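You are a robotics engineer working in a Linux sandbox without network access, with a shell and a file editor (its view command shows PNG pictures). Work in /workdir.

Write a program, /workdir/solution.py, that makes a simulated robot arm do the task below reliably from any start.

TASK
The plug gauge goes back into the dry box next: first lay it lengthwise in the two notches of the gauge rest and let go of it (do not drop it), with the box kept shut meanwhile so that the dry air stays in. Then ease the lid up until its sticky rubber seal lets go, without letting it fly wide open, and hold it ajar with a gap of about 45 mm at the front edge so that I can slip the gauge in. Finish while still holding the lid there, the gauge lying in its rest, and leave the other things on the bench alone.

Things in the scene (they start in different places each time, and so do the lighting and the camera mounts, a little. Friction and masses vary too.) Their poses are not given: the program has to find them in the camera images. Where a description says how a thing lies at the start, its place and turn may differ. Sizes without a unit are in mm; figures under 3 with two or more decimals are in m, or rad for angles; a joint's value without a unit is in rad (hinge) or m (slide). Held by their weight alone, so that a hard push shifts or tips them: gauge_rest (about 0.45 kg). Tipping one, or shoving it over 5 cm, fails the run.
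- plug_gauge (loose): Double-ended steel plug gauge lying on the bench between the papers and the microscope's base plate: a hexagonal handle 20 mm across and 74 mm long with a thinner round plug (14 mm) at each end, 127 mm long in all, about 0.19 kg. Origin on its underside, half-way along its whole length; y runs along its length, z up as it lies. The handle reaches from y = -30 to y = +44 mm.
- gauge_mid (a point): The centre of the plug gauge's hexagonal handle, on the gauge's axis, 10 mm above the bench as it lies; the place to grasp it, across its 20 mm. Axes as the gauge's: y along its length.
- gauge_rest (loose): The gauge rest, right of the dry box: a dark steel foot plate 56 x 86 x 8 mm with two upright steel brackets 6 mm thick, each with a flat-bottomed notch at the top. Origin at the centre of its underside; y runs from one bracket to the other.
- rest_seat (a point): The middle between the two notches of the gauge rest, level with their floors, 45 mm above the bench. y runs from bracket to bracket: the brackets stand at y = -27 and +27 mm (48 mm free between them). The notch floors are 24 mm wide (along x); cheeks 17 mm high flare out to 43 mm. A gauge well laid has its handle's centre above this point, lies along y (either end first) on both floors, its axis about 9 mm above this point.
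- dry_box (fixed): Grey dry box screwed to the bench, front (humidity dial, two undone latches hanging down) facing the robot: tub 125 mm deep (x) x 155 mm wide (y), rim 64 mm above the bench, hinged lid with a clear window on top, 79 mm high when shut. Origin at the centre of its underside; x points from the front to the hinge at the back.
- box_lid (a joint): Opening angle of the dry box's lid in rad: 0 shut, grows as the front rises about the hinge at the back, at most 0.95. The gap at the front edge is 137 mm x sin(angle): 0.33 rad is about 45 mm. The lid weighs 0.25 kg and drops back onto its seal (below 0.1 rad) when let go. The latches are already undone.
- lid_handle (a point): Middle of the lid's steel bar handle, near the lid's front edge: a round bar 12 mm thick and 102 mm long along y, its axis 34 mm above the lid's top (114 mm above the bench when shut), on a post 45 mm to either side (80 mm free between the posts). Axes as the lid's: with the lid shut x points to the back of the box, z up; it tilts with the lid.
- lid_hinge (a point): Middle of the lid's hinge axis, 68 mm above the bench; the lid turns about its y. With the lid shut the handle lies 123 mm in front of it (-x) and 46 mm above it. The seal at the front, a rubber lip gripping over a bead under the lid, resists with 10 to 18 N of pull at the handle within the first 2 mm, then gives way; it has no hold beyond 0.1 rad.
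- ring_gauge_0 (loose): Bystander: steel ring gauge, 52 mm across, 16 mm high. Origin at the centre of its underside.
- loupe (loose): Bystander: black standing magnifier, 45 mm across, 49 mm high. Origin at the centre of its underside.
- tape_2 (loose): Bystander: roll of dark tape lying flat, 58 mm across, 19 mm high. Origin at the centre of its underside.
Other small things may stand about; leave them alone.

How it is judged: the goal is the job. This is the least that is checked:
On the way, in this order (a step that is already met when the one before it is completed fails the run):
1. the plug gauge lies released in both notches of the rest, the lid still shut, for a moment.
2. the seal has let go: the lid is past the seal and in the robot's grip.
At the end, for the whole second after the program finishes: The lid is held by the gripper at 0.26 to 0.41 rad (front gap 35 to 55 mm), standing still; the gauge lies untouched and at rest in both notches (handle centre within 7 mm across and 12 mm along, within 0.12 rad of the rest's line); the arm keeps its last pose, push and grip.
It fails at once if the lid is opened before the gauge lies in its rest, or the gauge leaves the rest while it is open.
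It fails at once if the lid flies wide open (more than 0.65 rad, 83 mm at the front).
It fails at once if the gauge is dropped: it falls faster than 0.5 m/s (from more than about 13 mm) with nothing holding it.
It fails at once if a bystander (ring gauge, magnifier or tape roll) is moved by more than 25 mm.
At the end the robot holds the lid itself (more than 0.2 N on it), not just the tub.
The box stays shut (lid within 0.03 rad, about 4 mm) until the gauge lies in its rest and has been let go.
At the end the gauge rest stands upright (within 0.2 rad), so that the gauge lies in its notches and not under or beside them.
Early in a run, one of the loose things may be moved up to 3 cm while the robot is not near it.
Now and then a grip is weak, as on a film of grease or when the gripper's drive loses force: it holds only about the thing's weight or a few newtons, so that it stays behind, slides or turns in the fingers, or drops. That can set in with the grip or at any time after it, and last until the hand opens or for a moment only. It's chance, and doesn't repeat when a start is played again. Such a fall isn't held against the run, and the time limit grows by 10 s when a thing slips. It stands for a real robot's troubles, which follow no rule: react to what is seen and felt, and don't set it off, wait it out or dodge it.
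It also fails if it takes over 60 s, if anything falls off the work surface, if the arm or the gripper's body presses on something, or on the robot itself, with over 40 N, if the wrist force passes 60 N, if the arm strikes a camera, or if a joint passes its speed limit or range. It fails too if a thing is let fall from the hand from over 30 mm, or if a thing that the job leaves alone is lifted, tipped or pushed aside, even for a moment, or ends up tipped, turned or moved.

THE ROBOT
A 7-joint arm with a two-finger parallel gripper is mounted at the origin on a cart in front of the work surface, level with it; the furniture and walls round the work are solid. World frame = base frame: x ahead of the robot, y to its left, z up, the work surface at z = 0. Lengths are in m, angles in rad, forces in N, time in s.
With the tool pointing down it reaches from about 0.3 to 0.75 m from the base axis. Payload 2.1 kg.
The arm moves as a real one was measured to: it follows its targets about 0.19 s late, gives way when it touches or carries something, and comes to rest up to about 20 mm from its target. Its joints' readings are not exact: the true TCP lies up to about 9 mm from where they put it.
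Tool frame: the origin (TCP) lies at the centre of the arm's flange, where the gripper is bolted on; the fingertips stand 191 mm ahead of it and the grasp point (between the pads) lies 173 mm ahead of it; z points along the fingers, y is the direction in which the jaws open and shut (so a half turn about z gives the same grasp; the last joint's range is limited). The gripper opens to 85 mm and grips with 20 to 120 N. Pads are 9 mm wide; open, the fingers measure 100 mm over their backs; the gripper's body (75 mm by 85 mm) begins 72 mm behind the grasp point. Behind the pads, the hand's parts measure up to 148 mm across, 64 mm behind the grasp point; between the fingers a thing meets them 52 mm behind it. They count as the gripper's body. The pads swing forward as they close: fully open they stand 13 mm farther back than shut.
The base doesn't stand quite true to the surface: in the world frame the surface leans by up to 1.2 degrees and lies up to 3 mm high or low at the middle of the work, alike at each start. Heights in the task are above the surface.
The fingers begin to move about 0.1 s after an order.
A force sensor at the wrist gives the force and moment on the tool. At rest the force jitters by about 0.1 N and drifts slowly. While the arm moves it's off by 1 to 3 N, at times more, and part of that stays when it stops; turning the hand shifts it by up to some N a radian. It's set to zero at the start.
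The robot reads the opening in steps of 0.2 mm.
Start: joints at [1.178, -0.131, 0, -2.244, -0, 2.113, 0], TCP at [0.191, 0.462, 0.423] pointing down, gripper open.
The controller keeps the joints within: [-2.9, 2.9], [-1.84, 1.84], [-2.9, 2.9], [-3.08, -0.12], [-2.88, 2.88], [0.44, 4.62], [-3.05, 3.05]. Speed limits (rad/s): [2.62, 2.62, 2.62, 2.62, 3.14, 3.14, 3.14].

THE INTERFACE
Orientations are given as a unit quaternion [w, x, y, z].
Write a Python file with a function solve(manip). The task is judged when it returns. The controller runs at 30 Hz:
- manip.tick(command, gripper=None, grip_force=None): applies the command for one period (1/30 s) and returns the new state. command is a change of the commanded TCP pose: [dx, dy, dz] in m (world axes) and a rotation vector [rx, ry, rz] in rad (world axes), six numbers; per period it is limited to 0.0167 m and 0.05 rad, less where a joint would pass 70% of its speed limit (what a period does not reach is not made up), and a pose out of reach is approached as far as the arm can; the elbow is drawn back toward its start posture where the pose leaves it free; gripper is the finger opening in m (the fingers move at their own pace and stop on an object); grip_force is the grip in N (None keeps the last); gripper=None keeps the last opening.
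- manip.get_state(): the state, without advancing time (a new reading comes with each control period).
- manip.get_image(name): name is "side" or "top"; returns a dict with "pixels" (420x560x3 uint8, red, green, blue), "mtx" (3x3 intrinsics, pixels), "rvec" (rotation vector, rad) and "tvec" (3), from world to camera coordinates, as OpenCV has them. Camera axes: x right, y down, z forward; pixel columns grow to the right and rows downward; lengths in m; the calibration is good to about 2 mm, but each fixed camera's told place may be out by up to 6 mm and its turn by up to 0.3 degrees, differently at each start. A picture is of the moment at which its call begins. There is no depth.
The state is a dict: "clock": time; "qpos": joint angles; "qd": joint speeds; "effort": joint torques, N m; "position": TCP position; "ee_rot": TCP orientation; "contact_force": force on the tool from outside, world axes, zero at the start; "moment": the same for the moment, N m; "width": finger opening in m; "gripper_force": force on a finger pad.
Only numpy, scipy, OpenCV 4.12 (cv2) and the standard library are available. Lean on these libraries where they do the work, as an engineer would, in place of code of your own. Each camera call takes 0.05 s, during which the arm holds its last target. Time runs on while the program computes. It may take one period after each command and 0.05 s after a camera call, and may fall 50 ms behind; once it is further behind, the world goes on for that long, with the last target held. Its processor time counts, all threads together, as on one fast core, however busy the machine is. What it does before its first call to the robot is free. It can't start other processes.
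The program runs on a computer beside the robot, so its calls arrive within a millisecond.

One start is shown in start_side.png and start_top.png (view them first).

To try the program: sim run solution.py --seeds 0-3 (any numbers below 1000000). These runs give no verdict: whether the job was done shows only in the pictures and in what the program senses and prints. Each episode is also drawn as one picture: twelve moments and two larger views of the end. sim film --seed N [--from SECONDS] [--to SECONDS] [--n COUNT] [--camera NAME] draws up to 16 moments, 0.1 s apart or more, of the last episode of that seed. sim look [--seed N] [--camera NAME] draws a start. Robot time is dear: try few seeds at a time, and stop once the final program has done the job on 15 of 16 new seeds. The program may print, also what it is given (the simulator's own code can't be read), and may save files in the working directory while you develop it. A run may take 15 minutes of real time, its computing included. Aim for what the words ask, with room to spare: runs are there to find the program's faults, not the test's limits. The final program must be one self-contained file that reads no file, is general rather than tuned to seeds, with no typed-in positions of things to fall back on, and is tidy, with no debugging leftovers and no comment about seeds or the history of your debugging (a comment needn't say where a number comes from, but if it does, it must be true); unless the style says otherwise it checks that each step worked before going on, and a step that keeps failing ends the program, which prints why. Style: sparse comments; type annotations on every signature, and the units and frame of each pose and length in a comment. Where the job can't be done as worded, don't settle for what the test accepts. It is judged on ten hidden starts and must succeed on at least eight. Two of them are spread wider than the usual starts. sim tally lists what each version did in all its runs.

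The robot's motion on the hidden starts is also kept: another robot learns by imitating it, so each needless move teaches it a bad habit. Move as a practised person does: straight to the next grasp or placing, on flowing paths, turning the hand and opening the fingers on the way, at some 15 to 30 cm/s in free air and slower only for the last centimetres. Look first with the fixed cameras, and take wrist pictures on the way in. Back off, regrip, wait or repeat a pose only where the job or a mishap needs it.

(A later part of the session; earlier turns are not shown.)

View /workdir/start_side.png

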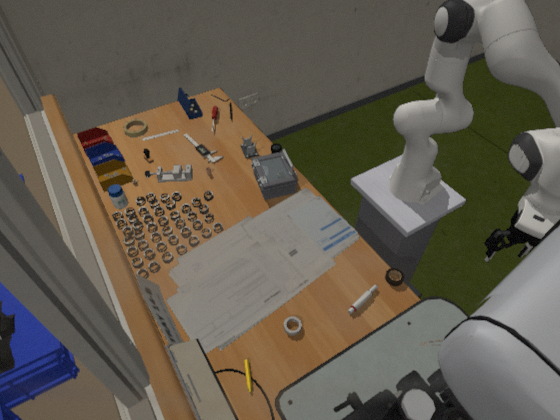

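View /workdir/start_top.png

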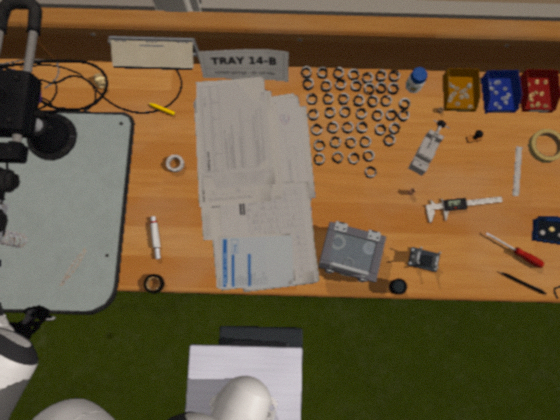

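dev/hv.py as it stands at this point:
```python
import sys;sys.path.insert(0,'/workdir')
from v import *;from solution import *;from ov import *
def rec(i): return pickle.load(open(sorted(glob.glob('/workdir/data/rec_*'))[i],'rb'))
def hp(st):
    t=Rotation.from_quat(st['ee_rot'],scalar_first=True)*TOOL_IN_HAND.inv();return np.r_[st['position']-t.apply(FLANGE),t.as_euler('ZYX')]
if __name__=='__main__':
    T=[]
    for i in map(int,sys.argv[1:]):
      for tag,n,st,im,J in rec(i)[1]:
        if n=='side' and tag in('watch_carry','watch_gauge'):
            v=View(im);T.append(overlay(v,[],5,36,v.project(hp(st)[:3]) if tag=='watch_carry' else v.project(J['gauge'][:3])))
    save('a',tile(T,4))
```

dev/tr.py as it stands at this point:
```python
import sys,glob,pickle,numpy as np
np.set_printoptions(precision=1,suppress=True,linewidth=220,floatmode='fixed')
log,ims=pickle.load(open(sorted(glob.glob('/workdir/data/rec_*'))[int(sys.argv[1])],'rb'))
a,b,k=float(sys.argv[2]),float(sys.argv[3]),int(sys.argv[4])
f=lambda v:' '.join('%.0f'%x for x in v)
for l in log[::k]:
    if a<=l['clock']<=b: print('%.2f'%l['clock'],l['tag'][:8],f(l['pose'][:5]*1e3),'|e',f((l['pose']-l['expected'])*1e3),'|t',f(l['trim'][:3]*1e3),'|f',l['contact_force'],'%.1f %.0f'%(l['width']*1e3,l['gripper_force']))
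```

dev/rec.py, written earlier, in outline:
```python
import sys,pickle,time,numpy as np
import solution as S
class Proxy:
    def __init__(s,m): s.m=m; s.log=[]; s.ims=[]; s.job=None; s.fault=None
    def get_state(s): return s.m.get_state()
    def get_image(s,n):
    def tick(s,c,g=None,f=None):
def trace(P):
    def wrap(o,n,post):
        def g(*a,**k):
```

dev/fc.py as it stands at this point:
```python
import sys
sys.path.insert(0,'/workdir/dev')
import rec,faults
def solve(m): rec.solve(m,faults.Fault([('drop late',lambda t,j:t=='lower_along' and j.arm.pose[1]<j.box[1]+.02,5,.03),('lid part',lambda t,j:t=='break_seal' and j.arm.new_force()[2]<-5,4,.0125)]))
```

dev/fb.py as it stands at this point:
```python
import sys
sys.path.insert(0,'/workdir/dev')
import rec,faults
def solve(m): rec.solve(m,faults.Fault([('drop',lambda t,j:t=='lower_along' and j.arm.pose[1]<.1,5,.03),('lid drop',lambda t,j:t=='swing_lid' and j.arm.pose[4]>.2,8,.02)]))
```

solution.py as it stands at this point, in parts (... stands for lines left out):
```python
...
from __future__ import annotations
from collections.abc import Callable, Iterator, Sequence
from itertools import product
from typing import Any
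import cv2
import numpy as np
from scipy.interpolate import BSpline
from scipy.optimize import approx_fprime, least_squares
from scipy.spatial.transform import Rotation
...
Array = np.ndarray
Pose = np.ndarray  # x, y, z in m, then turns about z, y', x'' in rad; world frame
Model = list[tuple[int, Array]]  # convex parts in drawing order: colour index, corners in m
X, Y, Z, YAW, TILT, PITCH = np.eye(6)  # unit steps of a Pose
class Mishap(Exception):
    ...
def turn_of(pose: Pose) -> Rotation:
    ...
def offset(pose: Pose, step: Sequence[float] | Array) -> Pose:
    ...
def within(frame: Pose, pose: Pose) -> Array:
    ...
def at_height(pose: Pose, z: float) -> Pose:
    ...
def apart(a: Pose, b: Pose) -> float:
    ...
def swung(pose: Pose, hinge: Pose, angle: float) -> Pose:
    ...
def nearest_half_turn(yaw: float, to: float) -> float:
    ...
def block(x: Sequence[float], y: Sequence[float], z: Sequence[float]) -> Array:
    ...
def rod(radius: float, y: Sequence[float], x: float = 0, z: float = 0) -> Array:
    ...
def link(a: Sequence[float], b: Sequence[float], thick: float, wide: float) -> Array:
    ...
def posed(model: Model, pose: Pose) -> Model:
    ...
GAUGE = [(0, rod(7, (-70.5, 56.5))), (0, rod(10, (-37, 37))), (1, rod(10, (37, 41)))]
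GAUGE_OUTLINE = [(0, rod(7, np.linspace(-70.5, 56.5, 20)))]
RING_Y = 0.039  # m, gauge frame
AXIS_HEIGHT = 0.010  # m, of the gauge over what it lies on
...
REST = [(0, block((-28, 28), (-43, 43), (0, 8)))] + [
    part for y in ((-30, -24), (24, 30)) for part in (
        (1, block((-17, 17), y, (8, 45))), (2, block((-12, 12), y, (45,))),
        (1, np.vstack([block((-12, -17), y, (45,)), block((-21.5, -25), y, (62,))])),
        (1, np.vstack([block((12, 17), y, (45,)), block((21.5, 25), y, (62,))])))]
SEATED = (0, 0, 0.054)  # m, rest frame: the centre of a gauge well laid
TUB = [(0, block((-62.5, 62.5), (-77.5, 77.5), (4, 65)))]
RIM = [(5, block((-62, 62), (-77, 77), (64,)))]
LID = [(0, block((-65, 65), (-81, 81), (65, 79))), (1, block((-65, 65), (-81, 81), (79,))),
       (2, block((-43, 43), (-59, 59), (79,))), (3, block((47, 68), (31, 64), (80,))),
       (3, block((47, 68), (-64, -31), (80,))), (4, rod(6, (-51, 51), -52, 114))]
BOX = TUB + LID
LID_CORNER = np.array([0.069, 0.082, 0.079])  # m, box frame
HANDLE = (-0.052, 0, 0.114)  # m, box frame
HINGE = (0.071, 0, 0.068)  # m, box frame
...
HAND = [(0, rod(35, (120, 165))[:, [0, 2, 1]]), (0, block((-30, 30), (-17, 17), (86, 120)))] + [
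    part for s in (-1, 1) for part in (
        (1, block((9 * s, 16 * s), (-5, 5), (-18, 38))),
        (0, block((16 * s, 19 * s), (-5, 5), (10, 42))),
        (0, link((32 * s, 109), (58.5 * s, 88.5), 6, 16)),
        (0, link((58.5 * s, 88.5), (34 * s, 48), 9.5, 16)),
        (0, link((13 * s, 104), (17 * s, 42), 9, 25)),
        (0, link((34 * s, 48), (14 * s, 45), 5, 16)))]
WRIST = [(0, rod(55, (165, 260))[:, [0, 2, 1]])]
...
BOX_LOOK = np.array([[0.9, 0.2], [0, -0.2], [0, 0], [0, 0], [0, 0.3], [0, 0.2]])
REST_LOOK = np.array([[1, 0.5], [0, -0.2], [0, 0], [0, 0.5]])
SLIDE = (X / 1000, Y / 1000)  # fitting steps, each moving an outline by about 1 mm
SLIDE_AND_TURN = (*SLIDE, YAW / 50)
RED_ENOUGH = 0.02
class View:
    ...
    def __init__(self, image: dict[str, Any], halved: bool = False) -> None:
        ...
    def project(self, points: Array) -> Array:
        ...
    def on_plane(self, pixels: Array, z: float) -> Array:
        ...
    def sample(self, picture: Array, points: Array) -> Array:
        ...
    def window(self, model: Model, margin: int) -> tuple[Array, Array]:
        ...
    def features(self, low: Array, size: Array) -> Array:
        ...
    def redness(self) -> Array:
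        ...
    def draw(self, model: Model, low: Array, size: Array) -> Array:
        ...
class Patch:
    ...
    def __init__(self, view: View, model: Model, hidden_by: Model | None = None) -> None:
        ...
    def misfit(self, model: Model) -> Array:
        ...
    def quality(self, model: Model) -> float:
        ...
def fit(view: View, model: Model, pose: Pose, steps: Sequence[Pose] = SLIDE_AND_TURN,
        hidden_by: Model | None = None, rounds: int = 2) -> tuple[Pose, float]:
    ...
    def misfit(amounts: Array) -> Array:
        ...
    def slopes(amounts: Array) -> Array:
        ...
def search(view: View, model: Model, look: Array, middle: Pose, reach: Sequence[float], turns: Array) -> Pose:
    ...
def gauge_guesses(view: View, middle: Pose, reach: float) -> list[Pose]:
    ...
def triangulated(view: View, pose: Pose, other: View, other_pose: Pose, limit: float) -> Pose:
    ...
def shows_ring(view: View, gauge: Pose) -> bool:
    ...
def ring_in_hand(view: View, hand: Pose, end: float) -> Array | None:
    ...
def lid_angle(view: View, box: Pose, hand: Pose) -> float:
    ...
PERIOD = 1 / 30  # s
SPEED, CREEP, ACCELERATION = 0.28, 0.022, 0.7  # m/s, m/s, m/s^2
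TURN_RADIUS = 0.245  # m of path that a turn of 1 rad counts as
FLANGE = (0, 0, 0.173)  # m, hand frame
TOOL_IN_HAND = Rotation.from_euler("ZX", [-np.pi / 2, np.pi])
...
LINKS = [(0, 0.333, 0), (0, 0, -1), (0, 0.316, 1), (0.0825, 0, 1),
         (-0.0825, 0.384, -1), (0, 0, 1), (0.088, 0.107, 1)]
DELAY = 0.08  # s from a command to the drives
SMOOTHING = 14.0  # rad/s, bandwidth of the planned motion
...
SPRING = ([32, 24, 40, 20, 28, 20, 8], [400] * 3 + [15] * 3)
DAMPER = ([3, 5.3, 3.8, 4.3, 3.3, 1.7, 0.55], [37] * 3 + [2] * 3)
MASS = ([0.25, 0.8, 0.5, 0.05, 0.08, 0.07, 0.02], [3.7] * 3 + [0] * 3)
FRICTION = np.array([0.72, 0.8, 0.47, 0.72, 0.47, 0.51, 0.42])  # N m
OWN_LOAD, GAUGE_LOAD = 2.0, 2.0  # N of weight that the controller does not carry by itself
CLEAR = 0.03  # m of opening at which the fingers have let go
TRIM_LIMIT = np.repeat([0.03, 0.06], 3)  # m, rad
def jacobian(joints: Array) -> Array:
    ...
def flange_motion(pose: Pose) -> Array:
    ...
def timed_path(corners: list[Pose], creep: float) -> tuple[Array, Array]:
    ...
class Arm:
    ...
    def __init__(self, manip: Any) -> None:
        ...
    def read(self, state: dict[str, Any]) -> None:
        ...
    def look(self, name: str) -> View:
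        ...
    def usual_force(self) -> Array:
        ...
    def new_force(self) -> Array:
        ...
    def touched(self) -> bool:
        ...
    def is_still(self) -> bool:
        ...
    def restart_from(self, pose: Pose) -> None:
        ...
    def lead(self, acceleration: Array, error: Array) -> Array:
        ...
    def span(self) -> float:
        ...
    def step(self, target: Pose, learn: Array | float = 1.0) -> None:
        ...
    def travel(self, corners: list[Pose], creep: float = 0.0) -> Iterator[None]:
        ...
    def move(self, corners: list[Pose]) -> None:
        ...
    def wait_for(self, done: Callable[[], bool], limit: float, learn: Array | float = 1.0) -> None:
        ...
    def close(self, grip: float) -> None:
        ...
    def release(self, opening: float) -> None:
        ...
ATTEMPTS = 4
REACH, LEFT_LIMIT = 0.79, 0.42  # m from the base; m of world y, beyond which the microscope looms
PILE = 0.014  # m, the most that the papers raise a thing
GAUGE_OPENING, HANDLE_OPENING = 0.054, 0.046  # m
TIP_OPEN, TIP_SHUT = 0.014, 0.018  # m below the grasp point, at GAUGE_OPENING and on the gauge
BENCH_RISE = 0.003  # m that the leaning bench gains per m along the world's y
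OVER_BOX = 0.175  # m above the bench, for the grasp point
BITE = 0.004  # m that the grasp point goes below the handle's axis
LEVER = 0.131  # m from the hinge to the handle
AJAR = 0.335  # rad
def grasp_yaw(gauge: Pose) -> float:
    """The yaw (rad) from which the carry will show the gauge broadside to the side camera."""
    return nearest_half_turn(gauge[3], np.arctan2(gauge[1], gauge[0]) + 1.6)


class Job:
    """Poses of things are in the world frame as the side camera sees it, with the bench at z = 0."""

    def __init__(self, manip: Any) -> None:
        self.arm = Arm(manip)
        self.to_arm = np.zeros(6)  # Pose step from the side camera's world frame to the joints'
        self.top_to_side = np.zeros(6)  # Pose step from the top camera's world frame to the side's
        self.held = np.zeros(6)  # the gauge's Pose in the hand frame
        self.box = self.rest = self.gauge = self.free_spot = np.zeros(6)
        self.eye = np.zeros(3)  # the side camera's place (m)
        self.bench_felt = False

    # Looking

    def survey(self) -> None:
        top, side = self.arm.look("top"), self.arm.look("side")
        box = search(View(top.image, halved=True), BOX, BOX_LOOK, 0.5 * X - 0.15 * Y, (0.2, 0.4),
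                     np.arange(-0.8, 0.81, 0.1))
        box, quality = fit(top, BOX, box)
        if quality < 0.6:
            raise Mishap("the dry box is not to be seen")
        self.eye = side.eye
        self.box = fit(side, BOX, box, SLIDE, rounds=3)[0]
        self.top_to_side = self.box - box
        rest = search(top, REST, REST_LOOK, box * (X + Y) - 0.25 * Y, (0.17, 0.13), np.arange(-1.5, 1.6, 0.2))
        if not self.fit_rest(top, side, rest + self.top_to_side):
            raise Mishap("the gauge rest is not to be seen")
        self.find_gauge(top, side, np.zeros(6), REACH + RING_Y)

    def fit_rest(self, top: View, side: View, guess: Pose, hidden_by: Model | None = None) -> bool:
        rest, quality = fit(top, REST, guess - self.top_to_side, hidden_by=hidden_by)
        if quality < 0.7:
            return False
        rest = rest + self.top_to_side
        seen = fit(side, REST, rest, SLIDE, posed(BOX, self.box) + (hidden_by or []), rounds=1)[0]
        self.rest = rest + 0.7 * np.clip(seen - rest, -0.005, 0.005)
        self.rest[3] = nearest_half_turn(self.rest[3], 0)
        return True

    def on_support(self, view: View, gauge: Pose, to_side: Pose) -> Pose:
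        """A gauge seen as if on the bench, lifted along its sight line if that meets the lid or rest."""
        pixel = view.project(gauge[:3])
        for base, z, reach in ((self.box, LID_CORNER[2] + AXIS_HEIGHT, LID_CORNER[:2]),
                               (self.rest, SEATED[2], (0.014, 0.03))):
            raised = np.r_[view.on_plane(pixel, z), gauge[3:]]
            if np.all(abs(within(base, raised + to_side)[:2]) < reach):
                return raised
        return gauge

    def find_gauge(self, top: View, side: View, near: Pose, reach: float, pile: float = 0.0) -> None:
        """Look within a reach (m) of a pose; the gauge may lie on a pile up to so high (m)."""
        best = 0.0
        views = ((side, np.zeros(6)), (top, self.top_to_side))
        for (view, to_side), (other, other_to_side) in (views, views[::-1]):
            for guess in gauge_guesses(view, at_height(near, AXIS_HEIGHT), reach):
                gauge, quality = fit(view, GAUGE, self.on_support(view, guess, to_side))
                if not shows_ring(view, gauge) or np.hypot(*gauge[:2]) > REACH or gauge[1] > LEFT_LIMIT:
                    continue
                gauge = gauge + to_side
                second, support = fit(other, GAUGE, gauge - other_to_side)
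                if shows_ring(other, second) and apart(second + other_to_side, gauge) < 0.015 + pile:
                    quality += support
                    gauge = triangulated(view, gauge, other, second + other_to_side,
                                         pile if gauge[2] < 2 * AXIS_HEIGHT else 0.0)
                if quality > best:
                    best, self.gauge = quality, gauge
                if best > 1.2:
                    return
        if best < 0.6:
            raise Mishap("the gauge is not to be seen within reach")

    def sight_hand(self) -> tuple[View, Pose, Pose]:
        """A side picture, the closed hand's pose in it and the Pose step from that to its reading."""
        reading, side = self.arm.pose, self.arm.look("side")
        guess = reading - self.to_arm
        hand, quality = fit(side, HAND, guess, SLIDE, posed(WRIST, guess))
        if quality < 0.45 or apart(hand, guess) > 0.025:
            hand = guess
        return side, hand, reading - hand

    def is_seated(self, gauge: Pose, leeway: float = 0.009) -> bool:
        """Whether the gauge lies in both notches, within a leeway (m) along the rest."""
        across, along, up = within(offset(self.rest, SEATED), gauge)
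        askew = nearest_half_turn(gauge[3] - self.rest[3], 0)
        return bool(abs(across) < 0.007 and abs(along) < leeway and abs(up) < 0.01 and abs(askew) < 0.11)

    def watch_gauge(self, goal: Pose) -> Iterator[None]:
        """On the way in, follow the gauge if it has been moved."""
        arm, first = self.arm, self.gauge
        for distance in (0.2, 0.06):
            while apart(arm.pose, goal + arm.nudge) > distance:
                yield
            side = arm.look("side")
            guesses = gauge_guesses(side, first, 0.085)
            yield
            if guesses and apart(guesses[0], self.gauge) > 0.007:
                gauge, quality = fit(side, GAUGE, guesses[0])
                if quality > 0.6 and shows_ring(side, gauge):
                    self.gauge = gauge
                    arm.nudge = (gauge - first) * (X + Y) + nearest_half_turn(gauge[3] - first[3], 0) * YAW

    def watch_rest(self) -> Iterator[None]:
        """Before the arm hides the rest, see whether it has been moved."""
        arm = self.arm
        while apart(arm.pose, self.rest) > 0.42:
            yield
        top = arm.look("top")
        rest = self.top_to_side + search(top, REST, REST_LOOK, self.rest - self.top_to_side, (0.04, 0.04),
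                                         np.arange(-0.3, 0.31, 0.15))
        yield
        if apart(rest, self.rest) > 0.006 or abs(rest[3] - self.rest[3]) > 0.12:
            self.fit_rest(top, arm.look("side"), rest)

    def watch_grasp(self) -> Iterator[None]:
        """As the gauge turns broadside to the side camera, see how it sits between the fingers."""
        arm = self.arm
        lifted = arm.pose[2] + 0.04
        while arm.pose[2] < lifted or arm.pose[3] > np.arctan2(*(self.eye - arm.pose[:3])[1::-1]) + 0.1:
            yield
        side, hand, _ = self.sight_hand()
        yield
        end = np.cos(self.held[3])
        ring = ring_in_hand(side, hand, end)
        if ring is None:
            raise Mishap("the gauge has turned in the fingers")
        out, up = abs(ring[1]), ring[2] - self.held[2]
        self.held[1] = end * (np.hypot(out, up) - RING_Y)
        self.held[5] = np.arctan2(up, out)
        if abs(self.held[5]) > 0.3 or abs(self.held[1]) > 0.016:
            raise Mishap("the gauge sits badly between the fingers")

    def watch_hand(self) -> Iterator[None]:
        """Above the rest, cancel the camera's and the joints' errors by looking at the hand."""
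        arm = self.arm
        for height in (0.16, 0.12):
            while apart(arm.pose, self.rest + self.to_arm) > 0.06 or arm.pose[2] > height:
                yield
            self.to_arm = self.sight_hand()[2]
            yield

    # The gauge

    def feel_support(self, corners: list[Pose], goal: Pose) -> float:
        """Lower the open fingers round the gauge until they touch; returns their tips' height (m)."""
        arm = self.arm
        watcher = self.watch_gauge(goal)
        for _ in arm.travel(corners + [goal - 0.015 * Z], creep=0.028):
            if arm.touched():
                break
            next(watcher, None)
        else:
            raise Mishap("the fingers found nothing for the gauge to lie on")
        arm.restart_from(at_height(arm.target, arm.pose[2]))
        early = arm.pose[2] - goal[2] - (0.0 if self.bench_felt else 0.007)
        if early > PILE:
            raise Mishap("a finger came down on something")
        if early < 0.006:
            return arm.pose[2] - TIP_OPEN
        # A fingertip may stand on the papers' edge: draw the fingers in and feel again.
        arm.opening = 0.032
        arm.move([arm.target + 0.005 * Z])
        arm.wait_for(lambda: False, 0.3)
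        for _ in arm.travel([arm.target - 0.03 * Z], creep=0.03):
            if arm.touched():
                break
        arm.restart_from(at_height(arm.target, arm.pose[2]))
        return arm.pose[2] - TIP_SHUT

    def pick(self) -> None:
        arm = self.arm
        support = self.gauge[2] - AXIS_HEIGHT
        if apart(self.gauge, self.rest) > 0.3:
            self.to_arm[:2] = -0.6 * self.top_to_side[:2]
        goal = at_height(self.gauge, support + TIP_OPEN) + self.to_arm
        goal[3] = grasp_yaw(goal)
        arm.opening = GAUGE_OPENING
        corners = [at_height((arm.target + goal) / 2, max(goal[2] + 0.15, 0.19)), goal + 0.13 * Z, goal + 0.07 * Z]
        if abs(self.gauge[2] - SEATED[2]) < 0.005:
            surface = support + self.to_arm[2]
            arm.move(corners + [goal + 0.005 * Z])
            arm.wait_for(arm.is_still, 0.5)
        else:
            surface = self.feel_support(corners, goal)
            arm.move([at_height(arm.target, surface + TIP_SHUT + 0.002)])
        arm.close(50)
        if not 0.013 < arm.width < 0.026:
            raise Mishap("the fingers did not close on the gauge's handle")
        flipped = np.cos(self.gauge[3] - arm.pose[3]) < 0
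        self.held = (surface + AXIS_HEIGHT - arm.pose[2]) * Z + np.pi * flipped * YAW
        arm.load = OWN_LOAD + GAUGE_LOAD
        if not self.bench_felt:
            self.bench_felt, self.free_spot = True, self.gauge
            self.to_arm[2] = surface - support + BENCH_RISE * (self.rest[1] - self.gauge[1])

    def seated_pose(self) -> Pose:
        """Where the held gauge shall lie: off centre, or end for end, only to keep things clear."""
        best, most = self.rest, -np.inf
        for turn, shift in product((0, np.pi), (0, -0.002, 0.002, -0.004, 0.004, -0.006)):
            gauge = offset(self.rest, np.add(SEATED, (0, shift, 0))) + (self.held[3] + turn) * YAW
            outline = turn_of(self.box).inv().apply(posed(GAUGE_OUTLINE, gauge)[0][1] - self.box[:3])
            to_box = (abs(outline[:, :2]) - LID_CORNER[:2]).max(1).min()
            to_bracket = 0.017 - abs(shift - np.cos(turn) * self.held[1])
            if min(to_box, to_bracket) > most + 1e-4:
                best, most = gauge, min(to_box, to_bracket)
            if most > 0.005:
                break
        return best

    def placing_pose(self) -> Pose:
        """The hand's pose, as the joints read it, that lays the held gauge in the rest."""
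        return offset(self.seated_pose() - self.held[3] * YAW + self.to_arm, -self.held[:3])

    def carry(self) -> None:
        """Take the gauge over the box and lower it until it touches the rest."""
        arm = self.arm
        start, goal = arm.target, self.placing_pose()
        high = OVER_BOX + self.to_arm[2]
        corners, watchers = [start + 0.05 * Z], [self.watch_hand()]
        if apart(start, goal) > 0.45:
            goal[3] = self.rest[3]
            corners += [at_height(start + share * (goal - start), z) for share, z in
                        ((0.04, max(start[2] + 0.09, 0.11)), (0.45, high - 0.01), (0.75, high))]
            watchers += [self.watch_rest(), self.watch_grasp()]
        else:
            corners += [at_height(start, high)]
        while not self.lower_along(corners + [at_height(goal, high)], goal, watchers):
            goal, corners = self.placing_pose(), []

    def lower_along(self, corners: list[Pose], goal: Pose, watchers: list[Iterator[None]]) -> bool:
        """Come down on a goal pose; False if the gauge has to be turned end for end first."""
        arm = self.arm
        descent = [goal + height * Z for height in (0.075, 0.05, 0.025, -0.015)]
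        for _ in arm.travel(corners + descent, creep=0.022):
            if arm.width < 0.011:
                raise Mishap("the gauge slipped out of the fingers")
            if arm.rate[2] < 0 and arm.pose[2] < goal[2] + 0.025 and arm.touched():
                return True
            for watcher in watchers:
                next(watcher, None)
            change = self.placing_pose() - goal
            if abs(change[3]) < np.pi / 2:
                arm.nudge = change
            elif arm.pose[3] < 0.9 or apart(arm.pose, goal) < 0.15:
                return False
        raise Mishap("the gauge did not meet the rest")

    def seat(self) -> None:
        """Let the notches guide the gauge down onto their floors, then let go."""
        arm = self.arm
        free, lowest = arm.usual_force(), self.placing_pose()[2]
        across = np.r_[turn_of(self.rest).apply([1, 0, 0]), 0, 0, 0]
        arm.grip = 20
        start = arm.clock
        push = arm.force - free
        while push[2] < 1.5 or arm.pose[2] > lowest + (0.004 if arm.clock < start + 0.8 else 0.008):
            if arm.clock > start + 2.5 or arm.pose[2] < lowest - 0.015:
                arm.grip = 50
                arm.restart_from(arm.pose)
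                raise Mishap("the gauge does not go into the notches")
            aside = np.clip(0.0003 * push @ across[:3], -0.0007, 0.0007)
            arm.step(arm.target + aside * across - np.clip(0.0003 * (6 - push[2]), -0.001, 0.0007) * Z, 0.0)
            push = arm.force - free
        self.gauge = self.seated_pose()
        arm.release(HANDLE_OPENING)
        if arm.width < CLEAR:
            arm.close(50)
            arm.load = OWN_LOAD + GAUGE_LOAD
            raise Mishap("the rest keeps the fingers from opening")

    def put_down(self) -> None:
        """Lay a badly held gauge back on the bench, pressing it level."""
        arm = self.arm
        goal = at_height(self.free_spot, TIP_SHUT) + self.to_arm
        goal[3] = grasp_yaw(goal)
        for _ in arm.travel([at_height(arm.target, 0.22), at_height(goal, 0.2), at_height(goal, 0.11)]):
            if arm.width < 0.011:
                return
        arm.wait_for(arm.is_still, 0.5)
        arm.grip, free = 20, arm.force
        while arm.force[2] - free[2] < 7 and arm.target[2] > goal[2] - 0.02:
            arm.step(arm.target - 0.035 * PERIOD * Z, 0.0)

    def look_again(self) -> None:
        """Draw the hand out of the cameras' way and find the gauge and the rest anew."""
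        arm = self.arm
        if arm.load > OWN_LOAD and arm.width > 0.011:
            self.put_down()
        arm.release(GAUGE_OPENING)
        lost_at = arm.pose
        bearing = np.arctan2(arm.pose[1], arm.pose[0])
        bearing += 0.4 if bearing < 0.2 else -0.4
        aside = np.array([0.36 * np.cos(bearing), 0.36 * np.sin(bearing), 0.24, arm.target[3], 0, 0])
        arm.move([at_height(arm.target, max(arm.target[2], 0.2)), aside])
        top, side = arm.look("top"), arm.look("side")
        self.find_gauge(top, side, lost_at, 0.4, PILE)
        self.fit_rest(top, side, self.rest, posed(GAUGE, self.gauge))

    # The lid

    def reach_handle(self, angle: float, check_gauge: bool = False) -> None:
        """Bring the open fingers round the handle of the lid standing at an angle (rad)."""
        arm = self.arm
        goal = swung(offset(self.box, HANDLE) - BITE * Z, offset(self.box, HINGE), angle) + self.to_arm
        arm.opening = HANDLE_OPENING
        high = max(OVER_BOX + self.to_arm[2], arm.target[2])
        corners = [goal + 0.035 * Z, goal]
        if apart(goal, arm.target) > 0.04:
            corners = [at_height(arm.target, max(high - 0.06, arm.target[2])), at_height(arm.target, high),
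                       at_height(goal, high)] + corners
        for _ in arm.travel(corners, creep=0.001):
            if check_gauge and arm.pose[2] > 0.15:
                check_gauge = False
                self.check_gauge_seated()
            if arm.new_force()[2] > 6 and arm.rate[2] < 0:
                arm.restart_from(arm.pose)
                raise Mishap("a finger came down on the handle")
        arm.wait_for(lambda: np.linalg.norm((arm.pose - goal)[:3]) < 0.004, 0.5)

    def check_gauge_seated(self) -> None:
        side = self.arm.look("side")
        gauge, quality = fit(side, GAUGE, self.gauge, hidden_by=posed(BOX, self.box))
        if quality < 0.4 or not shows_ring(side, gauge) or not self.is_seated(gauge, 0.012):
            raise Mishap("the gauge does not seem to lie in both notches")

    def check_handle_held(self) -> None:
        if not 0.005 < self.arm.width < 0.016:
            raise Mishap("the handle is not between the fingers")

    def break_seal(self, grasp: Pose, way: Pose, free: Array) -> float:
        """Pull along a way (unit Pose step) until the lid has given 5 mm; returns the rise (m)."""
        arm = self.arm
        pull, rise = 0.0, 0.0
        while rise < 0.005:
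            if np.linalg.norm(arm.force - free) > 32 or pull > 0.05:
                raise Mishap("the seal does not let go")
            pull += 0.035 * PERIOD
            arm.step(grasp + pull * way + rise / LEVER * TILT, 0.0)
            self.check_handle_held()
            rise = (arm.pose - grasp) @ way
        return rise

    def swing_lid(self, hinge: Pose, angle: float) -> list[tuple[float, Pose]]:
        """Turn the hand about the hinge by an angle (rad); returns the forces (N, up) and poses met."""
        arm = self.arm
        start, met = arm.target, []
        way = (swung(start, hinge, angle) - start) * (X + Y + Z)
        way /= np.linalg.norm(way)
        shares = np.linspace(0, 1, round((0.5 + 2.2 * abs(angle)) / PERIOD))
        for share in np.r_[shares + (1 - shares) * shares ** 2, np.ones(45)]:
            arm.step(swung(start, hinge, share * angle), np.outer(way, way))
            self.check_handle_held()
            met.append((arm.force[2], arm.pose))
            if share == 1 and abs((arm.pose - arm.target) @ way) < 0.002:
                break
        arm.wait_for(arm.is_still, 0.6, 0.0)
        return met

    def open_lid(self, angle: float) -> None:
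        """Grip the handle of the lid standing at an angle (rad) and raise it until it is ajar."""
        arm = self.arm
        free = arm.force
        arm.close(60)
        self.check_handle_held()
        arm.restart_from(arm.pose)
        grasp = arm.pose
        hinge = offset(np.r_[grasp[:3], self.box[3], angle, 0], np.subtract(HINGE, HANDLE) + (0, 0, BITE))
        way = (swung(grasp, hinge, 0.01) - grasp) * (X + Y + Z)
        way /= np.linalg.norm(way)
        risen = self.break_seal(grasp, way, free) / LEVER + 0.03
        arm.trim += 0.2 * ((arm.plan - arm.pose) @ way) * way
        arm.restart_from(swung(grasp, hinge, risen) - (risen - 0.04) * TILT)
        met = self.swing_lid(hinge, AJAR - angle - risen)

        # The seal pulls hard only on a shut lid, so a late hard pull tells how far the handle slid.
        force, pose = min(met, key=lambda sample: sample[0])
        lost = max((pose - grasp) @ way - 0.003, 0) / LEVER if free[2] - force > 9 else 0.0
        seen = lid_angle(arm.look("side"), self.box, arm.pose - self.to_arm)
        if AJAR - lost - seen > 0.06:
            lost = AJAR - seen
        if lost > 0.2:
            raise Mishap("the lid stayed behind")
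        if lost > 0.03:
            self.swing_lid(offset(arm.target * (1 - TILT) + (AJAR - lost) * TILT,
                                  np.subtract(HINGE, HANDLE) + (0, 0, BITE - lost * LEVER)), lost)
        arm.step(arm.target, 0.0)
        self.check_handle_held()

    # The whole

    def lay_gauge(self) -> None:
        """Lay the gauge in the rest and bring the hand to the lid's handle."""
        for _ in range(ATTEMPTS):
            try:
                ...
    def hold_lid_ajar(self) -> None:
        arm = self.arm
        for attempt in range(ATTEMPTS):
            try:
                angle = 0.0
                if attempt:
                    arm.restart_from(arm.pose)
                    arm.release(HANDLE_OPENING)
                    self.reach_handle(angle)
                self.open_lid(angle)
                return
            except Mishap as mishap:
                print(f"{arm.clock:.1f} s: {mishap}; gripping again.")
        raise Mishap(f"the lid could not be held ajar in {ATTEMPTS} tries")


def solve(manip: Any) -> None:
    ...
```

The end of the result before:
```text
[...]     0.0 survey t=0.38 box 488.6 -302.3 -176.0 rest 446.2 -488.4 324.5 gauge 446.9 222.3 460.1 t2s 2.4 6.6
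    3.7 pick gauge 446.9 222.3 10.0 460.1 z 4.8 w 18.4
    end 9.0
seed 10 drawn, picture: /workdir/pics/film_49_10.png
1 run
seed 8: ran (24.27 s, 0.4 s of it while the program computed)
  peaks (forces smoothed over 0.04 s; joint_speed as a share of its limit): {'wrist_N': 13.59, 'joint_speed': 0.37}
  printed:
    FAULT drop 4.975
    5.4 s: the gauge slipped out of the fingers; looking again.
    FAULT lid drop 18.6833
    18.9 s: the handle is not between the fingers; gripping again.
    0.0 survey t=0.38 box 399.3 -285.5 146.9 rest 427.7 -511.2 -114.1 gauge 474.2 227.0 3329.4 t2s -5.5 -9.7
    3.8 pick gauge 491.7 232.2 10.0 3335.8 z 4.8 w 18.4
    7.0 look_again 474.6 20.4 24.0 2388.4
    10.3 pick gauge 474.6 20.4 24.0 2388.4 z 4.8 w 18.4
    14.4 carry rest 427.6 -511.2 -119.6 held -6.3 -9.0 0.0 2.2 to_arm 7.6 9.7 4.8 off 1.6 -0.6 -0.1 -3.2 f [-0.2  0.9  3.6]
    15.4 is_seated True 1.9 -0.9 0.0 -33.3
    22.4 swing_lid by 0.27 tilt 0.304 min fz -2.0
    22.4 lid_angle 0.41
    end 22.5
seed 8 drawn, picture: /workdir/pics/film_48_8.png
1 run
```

```bash
cd /workdir/dev; cat > la.py <<'E'
from hv import *
T=[]
for i in map(int,sys.argv[1:]):
  log,ims=rec(i);print(log[-1]['clock'])
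  for tag,n,st,im,J in ims:
    if tag=='look_again': v=View(im);T.append(overlay(v,[],5,70,v.project(J['box'][:3]+[0,-.05,.05])))
save('a',tile(T,2))
E
python3 la.py -2 -1; python3 tr.py -1 18.3 23 3
```

View /workdir/pics/a.png

```text
9.2917
22.8667
18.38 swing_li 361 -283 131 160 96 |e -1 -1 -2 15 4 2 |t 1 2 3 |f [ 3.6  8.5 -2.9] 8.8 62
18.48 swing_li 363 -282 134 160 127 |e -1 -1 -2 15 4 2 |t 1 2 4 |f [ 3.2  7.3 -3.4] 8.8 62
18.58 swing_li 366 -282 139 161 159 |e -1 -1 -1 16 3 2 |t 1 2 4 |f [ 4.4  8.3 -3.3] 8.8 62
18.68 swing_li 368 -282 143 160 191 |e -0 -1 -1 15 3 1 |t 1 2 4 |f [ 4.2  8.2 -4.0] 8.8 62
18.78 swing_li 370 -282 146 160 221 |e 0 -1 -1 14 3 1 |t 2 2 5 |f [ 4.4  7.6 -3.8] 8.8 62
18.88 hold_lid 373 -281 149 160 248 |e 0 0 0 0 0 0 |t 2 2 5 |f [ 3.5  9.2 -1.5] 19.8 0
18.98 hold_lid 374 -280 153 161 271 |e 1 1 4 1 23 2 |t 2 2 5 |f [3.9 9.4 0.7] 23.6 0
19.08 reach_ha 375 -280 154 162 268 |e 2 1 0 3 21 -0 |t 1 2 5 |f [ 3.8  9.8 -0.5] 38.4 0
19.18 reach_ha 375 -280 154 162 268 |e 3 1 0 3 20 -1 |t 1 1 5 |f [ 3.5  9.4 -0.9] 45.9 0
19.28 reach_ha 377 -281 155 165 256 |e 4 1 1 6 11 -2 |t -0 1 4 |f [ 4.3  9.8 -0.7] 46.1 0
19.38 reach_ha 376 -281 157 165 229 |e 5 1 3 6 1 -1 |t -1 1 4 |f [5.8 9.9 0.5] 46.1 0
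19.48 reach_ha 372 -281 158 161 181 |e 4 1 5 4 -7 2 |t -2 1 3 |f [ 4.0 10.1  1.2] 46.1 0
19.58 reach_ha 367 -281 155 156 116 |e 3 1 7 2 -14 5 |t -3 1 2 |f [2.7 9.7 0.4] 46.1 0
19.68 reach_ha 362 -282 148 152 58 |e 1 1 7 1 -16 5 |t -3 1 0 |f [ 2.2 10.7  2.1] 46.1 0
19.78 reach_ha 357 -282 137 150 23 |e -1 1 4 1 -12 2 |t -3 0 -1 |f [1.7 9.3 0.2] 46.1 0
19.88 reach_ha 355 -282 128 150 9 |e -2 1 2 2 -6 -1 |t -3 0 -2 |f [2.8 9.5 0.2] 46.1 0
19.98 reach_ha 354 -282 120 151 6 |e -2 1 -0 3 0 -4 |t -2 -0 -2 |f [ 3.3  9.6 -0.5] 46.1 0
20.08 open_lid 354 -282 116 151 5 |e -2 1 -1 4 3 -5 |t -2 -0 -2 |f [ 3.3  9.9 -0.0] 46.1 0
20.18 open_lid 354 -283 115 151 5 |e -1 1 -1 4 5 -5 |t -2 -0 -2 |f [ 3.5  9.2 -0.1] 37.6 0
20.28 open_lid 354 -283 114 151 5 |e -1 1 -1 4 5 -5 |t -2 -0 -2 |f [14.3 12.9 -3.0] 22.6 8
20.38 open_lid 359 -282 115 155 -4 |e 4 2 0 8 -4 -12 |t -2 -0 -2 |f [-2.1  4.9  6.7] 9.5 63
20.48 break_se 361 -282 115 157 -5 |e 0 0 0 0 0 0 |t -2 -0 -2 |f [ 4.7 12.3  2.7] 9.5 62
20.58 break_se 361 -282 115 157 -5 |e 0 0 -0 0 -0 0 |t -2 -0 -2 |f [3.1 9.5 1.1] 9.5 62
20.68 break_se 361 -282 115 157 -5 |e -0 0 -1 0 -0 -0 |t -2 -0 -2 |f [ 3.0  9.3 -1.4] 9.5 61
20.78 break_se 361 -282 115 157 -5 |e -1 -0 -3 1 -0 0 |t -2 -0 -2 |f [ 3.1  8.5 -3.0] 9.5 61
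20.88 break_se 361 -282 116 159 -3 |e -1 -0 -5 2 1 1 |t -2 -0 -2 |f [ 3.1  8.7 -3.0] 9.5 61
20.98 break_se 362 -282 117 161 1 |e -2 -0 -7 4 3 3 |t -2 -0 -2 |f [ 3.2  7.8 -3.9] 9.5 61
21.08 swing_li 363 -282 119 162 9 |e -1 -0 -4 5 -27 3 |t -1 -0 1 |f [ 4.2  8.3 -5.7] 9.5 61
21.18 swing_li 364 -281 122 163 18 |e 0 0 -1 7 -17 2 |t -1 -0 1 |f [ 6.4  7.1 -6.9] 9.5 61
21.28 swing_li 364 -282 122 164 31 |e 0 -0 -1 7 -8 -0 |t -1 -0 1 |f [ 3.8  8.1 -3.4] 9.5 63
21.38 swing_li 364 -282 123 164 55 |e -1 -0 -2 7 0 -0 |t -0 -0 2 |f [ 3.1  8.9 -3.2] 9.5 62
21.48 swing_li 365 -282 126 165 82 |e -1 -0 -3 8 3 1 |t -0 0 3 |f [ 3.3  8.6 -3.4] 9.5 61
21.58 swing_li 367 -281 129 165 113 |e -1 -1 -3 8 4 2 |t 0 0 3 |f [ 2.9  8.4 -3.4] 9.5 61
21.68 swing_li 369 -281 133 165 145 |e -1 -1 -2 8 4 3 |t 1 0 4 |f [ 3.7  9.5 -3.6] 9.5 61
21.78 swing_li 371 -281 137 165 177 |e -0 -1 -2 8 4 3 |t 1 0 4 |f [ 3.8  8.1 -4.2] 9.5 61
21.88 swing_li 373 -281 141 165 209 |e -0 -1 -2 8 5 3 |t 1 0 5 |f [ 3.4  8.8 -3.7] 9.5 61
21.98 swing_li 376 -281 144 164 238 |e -0 -1 -2 7 5 3 |t 1 0 5 |f [ 3.7  8.2 -4.9] 9.5 61
22.08 swing_li 378 -281 147 163 263 |e -0 -1 -2 6 5 3 |t 2 0 5 |f [ 3.9  8.3 -5.1] 9.5 61
22.18 swing_li 379 -280 149 162 283 |e 0 -1 -2 5 5 3 |t 2 0 6 |f [ 3.6  8.0 -5.0] 9.5 61
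22.28 swing_li 380 -280 150 161 296 |e 0 -1 -2 4 5 3 |t 2 0 6 |f [ 3.8  8.5 -4.9] 9.5 61
22.38 swing_li 381 -280 151 161 302 |e 0 -1 -2 4 5 4 |t 2 0 6 |f [ 3.9  8.3 -5.3] 9.5 61
22.53 open_lid 381 -280 151 161 304 |e 0 -1 -1 4 4 4 |t 2 0 6 |f [ 3.5  8.5 -5.3] 9.5 61
22.63 <module> 381 -280 151 161 304 |e 0 0 0 0 0 0 |t 2 0 6 |f [ 3.8  8.5 -5.3] 9.5 61
22.73 <module> 381 -280 151 161 304 |e 0 0 0 0 0 0 |t 2 0 6 |f [ 3.6  8.5 -5.2] 9.5 61
22.83 <module> 381 -280 151 161 304 |e 0 0 0 0 0 0 |t 2 0 6 |f [ 3.6  8.4 -5.5] 9.5 61
```

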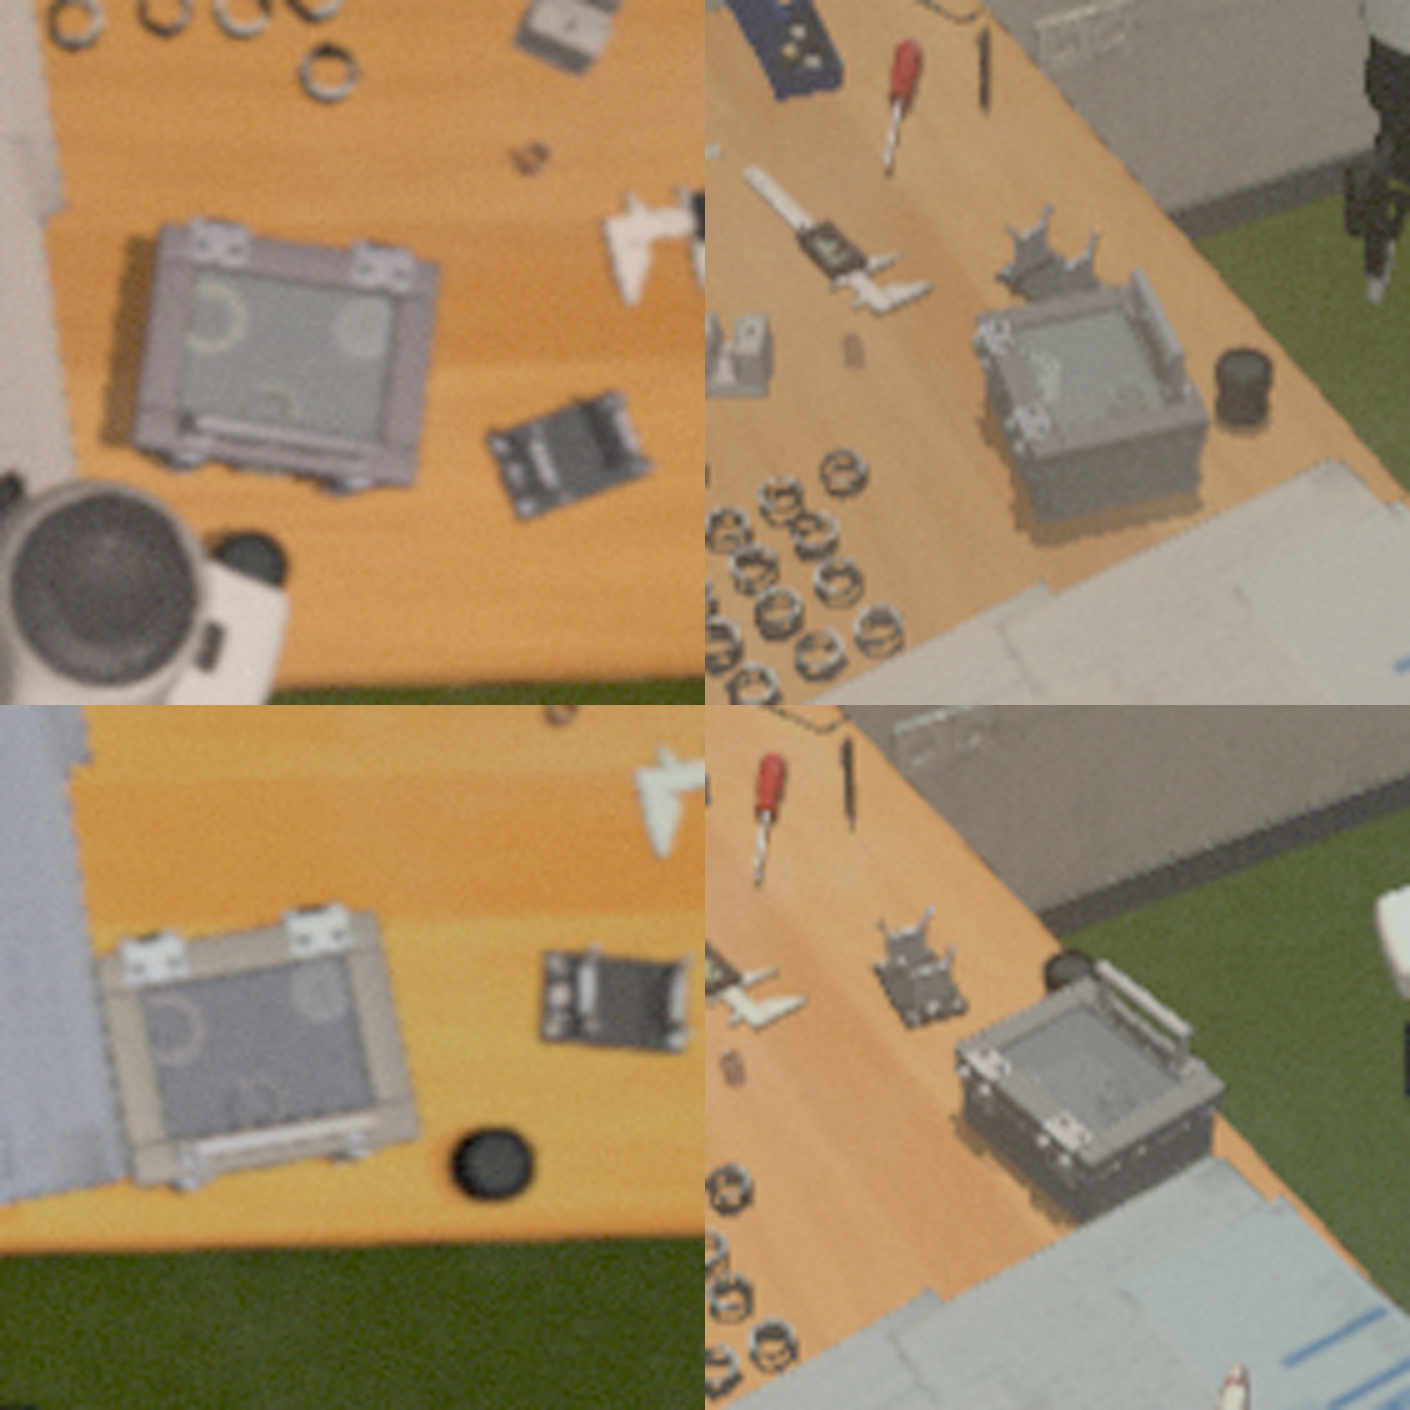

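```bash
cd /workdir; sim film --seed 10 --from 6.4 --to 7.9 --n 8; cd dev; cat > n2.py <<'E'
from hv import *
for i in(-1,-3,-4):
  log,ims=rec(i);print([(t[:5],round(lid_angle(View(im),ims[-1][4]['box'],hp(st)-J['to_arm']),2)) for t,n,st,im,J in ims if n=='side' and t in('open_lid','<lambda>')])
E
python3 n2.py; ls -t ../pics | head -2
```

```bash
cd /workdir; cp "pics/$(ls -t pics | grep part | head -1)" pics/p.png
```

View /workdir/pics/p.png

```text
picture: /workdir/pics/part_0_10.png
[('open_', 0.41), ('<lamb', 0.41)]
[('open_', 0.33), ('<lamb', 0.33)]
[('open_', 0.31), ('<lamb', 0.33)]
part_0_10.png
a.png
```

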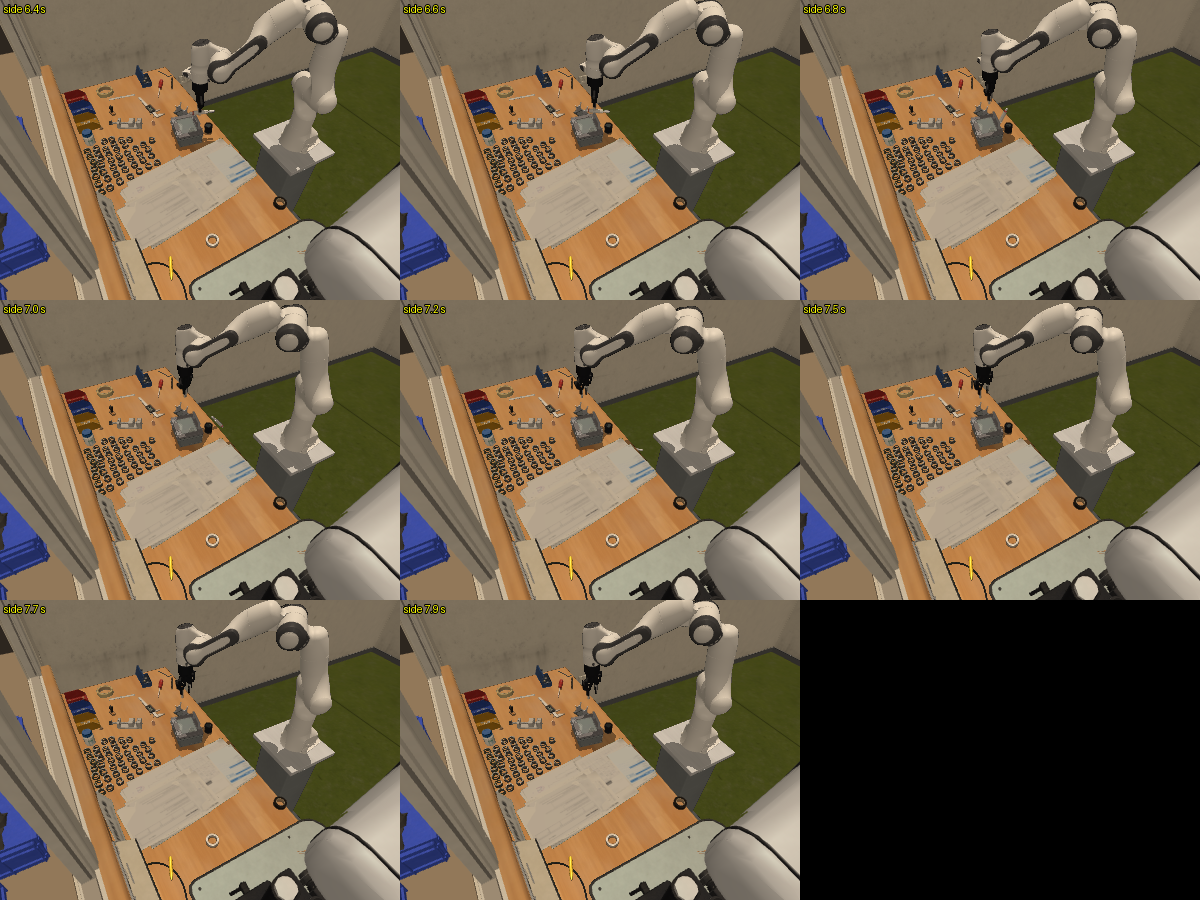

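```bash
cd /workdir; python3 - <<'E'
s=open('solution.py').read()
def rep(a,b):
    global s
    assert s.count(a)==1,(s.count(a),a)
    s=s.replace(a,b)
def between(a,b,new):
    global s
    i=s.index(a);j=s.index(b,i);s=s[:i]+new+s[j:]
between("            corners += [at_height(start + share","            watchers += [self.watch_rest()",'''            over = start + np.clip((self.box - start)[1] / (goal - start)[1], 0.4, 0.8) * (goal - start)
            over[0] = max(over[0], self.box[0] + 0.06)  # well behind the handle and the bench's edge
            corners += [at_height(start + 0.05 * (over - start), max(start[2] + 0.09, 0.11)),
                        at_height(start + 0.6 * (over - start), high - 0.02), at_height(over, high - 0.01)]
''')
rep('''        if ring is None:
            raise Mishap("the gauge has turned''','''        if ring is None:
            self.held[5] = np.pi / 2
            raise Mishap("the gauge has turned''')
rep('''        while arm.force[2] - free[2] < 7 and arm.target[2] > goal[2] - 0.02:
            arm.step(arm.target - 0.035 * PERIOD * Z, 0.0)
''','''        upper_end = np.sign(self.held[5]) * np.cos(self.held[3]) * np.r_[turn_of(goal).apply([0, 1, 0]), 0, 0, 0]
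        while arm.force[2] - free[2] < 7 and arm.target[2] > goal[2] - 0.02:
            # Once the lower end stands on the bench, the hand arcs down about it.
            slope = np.arcsin(np.clip((arm.pose[2] - goal[2]) / 0.065, 0, 0.9)) * (arm.force[2] - free[2] > 2)
            arm.step(arm.target + 0.035 * PERIOD * (np.sin(slope) * upper_end - np.cos(slope) * Z), 0.0)
''')
between("        # The seal pulls hard only","    # The whole",'''        # The seal pulls hard only on a shut lid, so a late hard pull tells how far the handle slid.
        force, pose = min(met, key=lambda sample: sample[0])
        short = max((pose - grasp) @ way - 0.005, 0) / LEVER if free[2] - force > 9 else 0.0
        seen = lid_angle(arm.look("side"), self.box, arm.pose - self.to_arm)
        if abs(AJAR - short - seen) > (0.065 if angle == 0 else 0.035):
            short = AJAR - seen
        if short > 0.17:
            raise Mishap("the lid stayed behind")
        if abs(short) > 0.035:
            self.swing_lid(hinge, short)
        arm.step(arm.target, 0.0)
        self.check_handle_held()

''')
rep('''                    arm.release(HANDLE_OPENING)
                    self.reach_handle(angle)
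''','''                    arm.release(HANDLE_OPENING)
                    angle = min(lid_angle(arm.look("side"), self.box, arm.pose - self.to_arm), 0.1)
                    self.reach_handle(angle)
''')
open('solution.py','w').write(s)
E
mk(){ printf "import sys\nsys.path.insert(0,'/workdir/dev')\nimport rec,faults\ndef solve(m): rec.solve(m,faults.Fault([$2]))\n" > dev/$1.py; }
mk fc "('lid part',lambda t,j:t=='break_seal' and j.arm.new_force()[2]<-5,5,.0135)"
mk fb "('turn',lambda t,j:t=='lower_along' and j.arm.pose[2]>.05,4,.0205),('lid drop',lambda t,j:t=='swing_lid' and j.arm.pose[4]>.2,8,.02)"
(sim run dev/fb.py --seeds 11 & sim run dev/fc.py --seeds 10; wait) 2>&1
```

```text
seed 10: ran (14.9 s, 0.22 s of it while the program computed)
  peaks (forces smoothed over 0.04 s; joint_speed as a share of its limit): {'wrist_N': 11.34, 'joint_speed': 0.41}
  printed:
    FAULT lid part 11.4167
    0.0 survey t=0.32 box 488.6 -302.3 -176.0 rest 446.2 -488.4 324.5 gauge 446.9 222.3 460.1 t2s 2.4 6.6
    3.6 pick gauge 446.9 222.3 10.0 460.1 z 4.8 w 18.4
    8.4 carry rest 432.6 -478.1 315.9 held 7.4 -8.6 3141.6 -188.8 to_arm -1.3 -15.3 4.8 off 0.6 -0.1 0.2 0.7 f [-0.6  1.   4.2]
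    9.3 is_seated True 2.2 1.0 0.0 22.4
    13.1 swing_lid by 0.26 tilt 0.299 min fz -8.4
    13.1 lid_angle 0.31
    end 13.2
seed 10 drawn, picture: /workdir/pics/film_51_10.png
1 run
seed 11: ran (18.37 s, 0.68 s of it while the program computed)
  peaks (forces smoothed over 0.04 s; joint_speed as a share of its limit): {'wrist_N': 13.59, 'joint_speed': 0.35}
  printed:
    FAULT turn 4.7833
    FAULT lid drop 13.0333
    13.2 s: the handle is not between the fingers; gripping again.
    0.0 survey t=0.78 box 452.9 -329.2 -229.5 rest 441.6 -515.8 -331.4 gauge 489.1 187.6 2089.5 t2s 15.8 -2.0
    4.3 pick gauge 493.7 166.6 10.0 2081.9 z 4.4 w 18.4
    8.7 carry rest 441.6 -515.8 -331.4 held -5.4 -8.7 0.0 192.5 to_arm -8.2 0.9 4.4 off 1.5 -0.4 0.7 -3.9 f [-0.   0.7  2.2]
    9.7 is_seated True 3.4 -0.1 0.0 -23.6
    13.4 lid_angle 0.09
    16.6 swing_lid by 0.18 tilt 0.295 min fz -2.5
    16.6 lid_angle 0.35
    end 16.6
seed 11 drawn, picture: /workdir/pics/film_50_11.png
1 run
```

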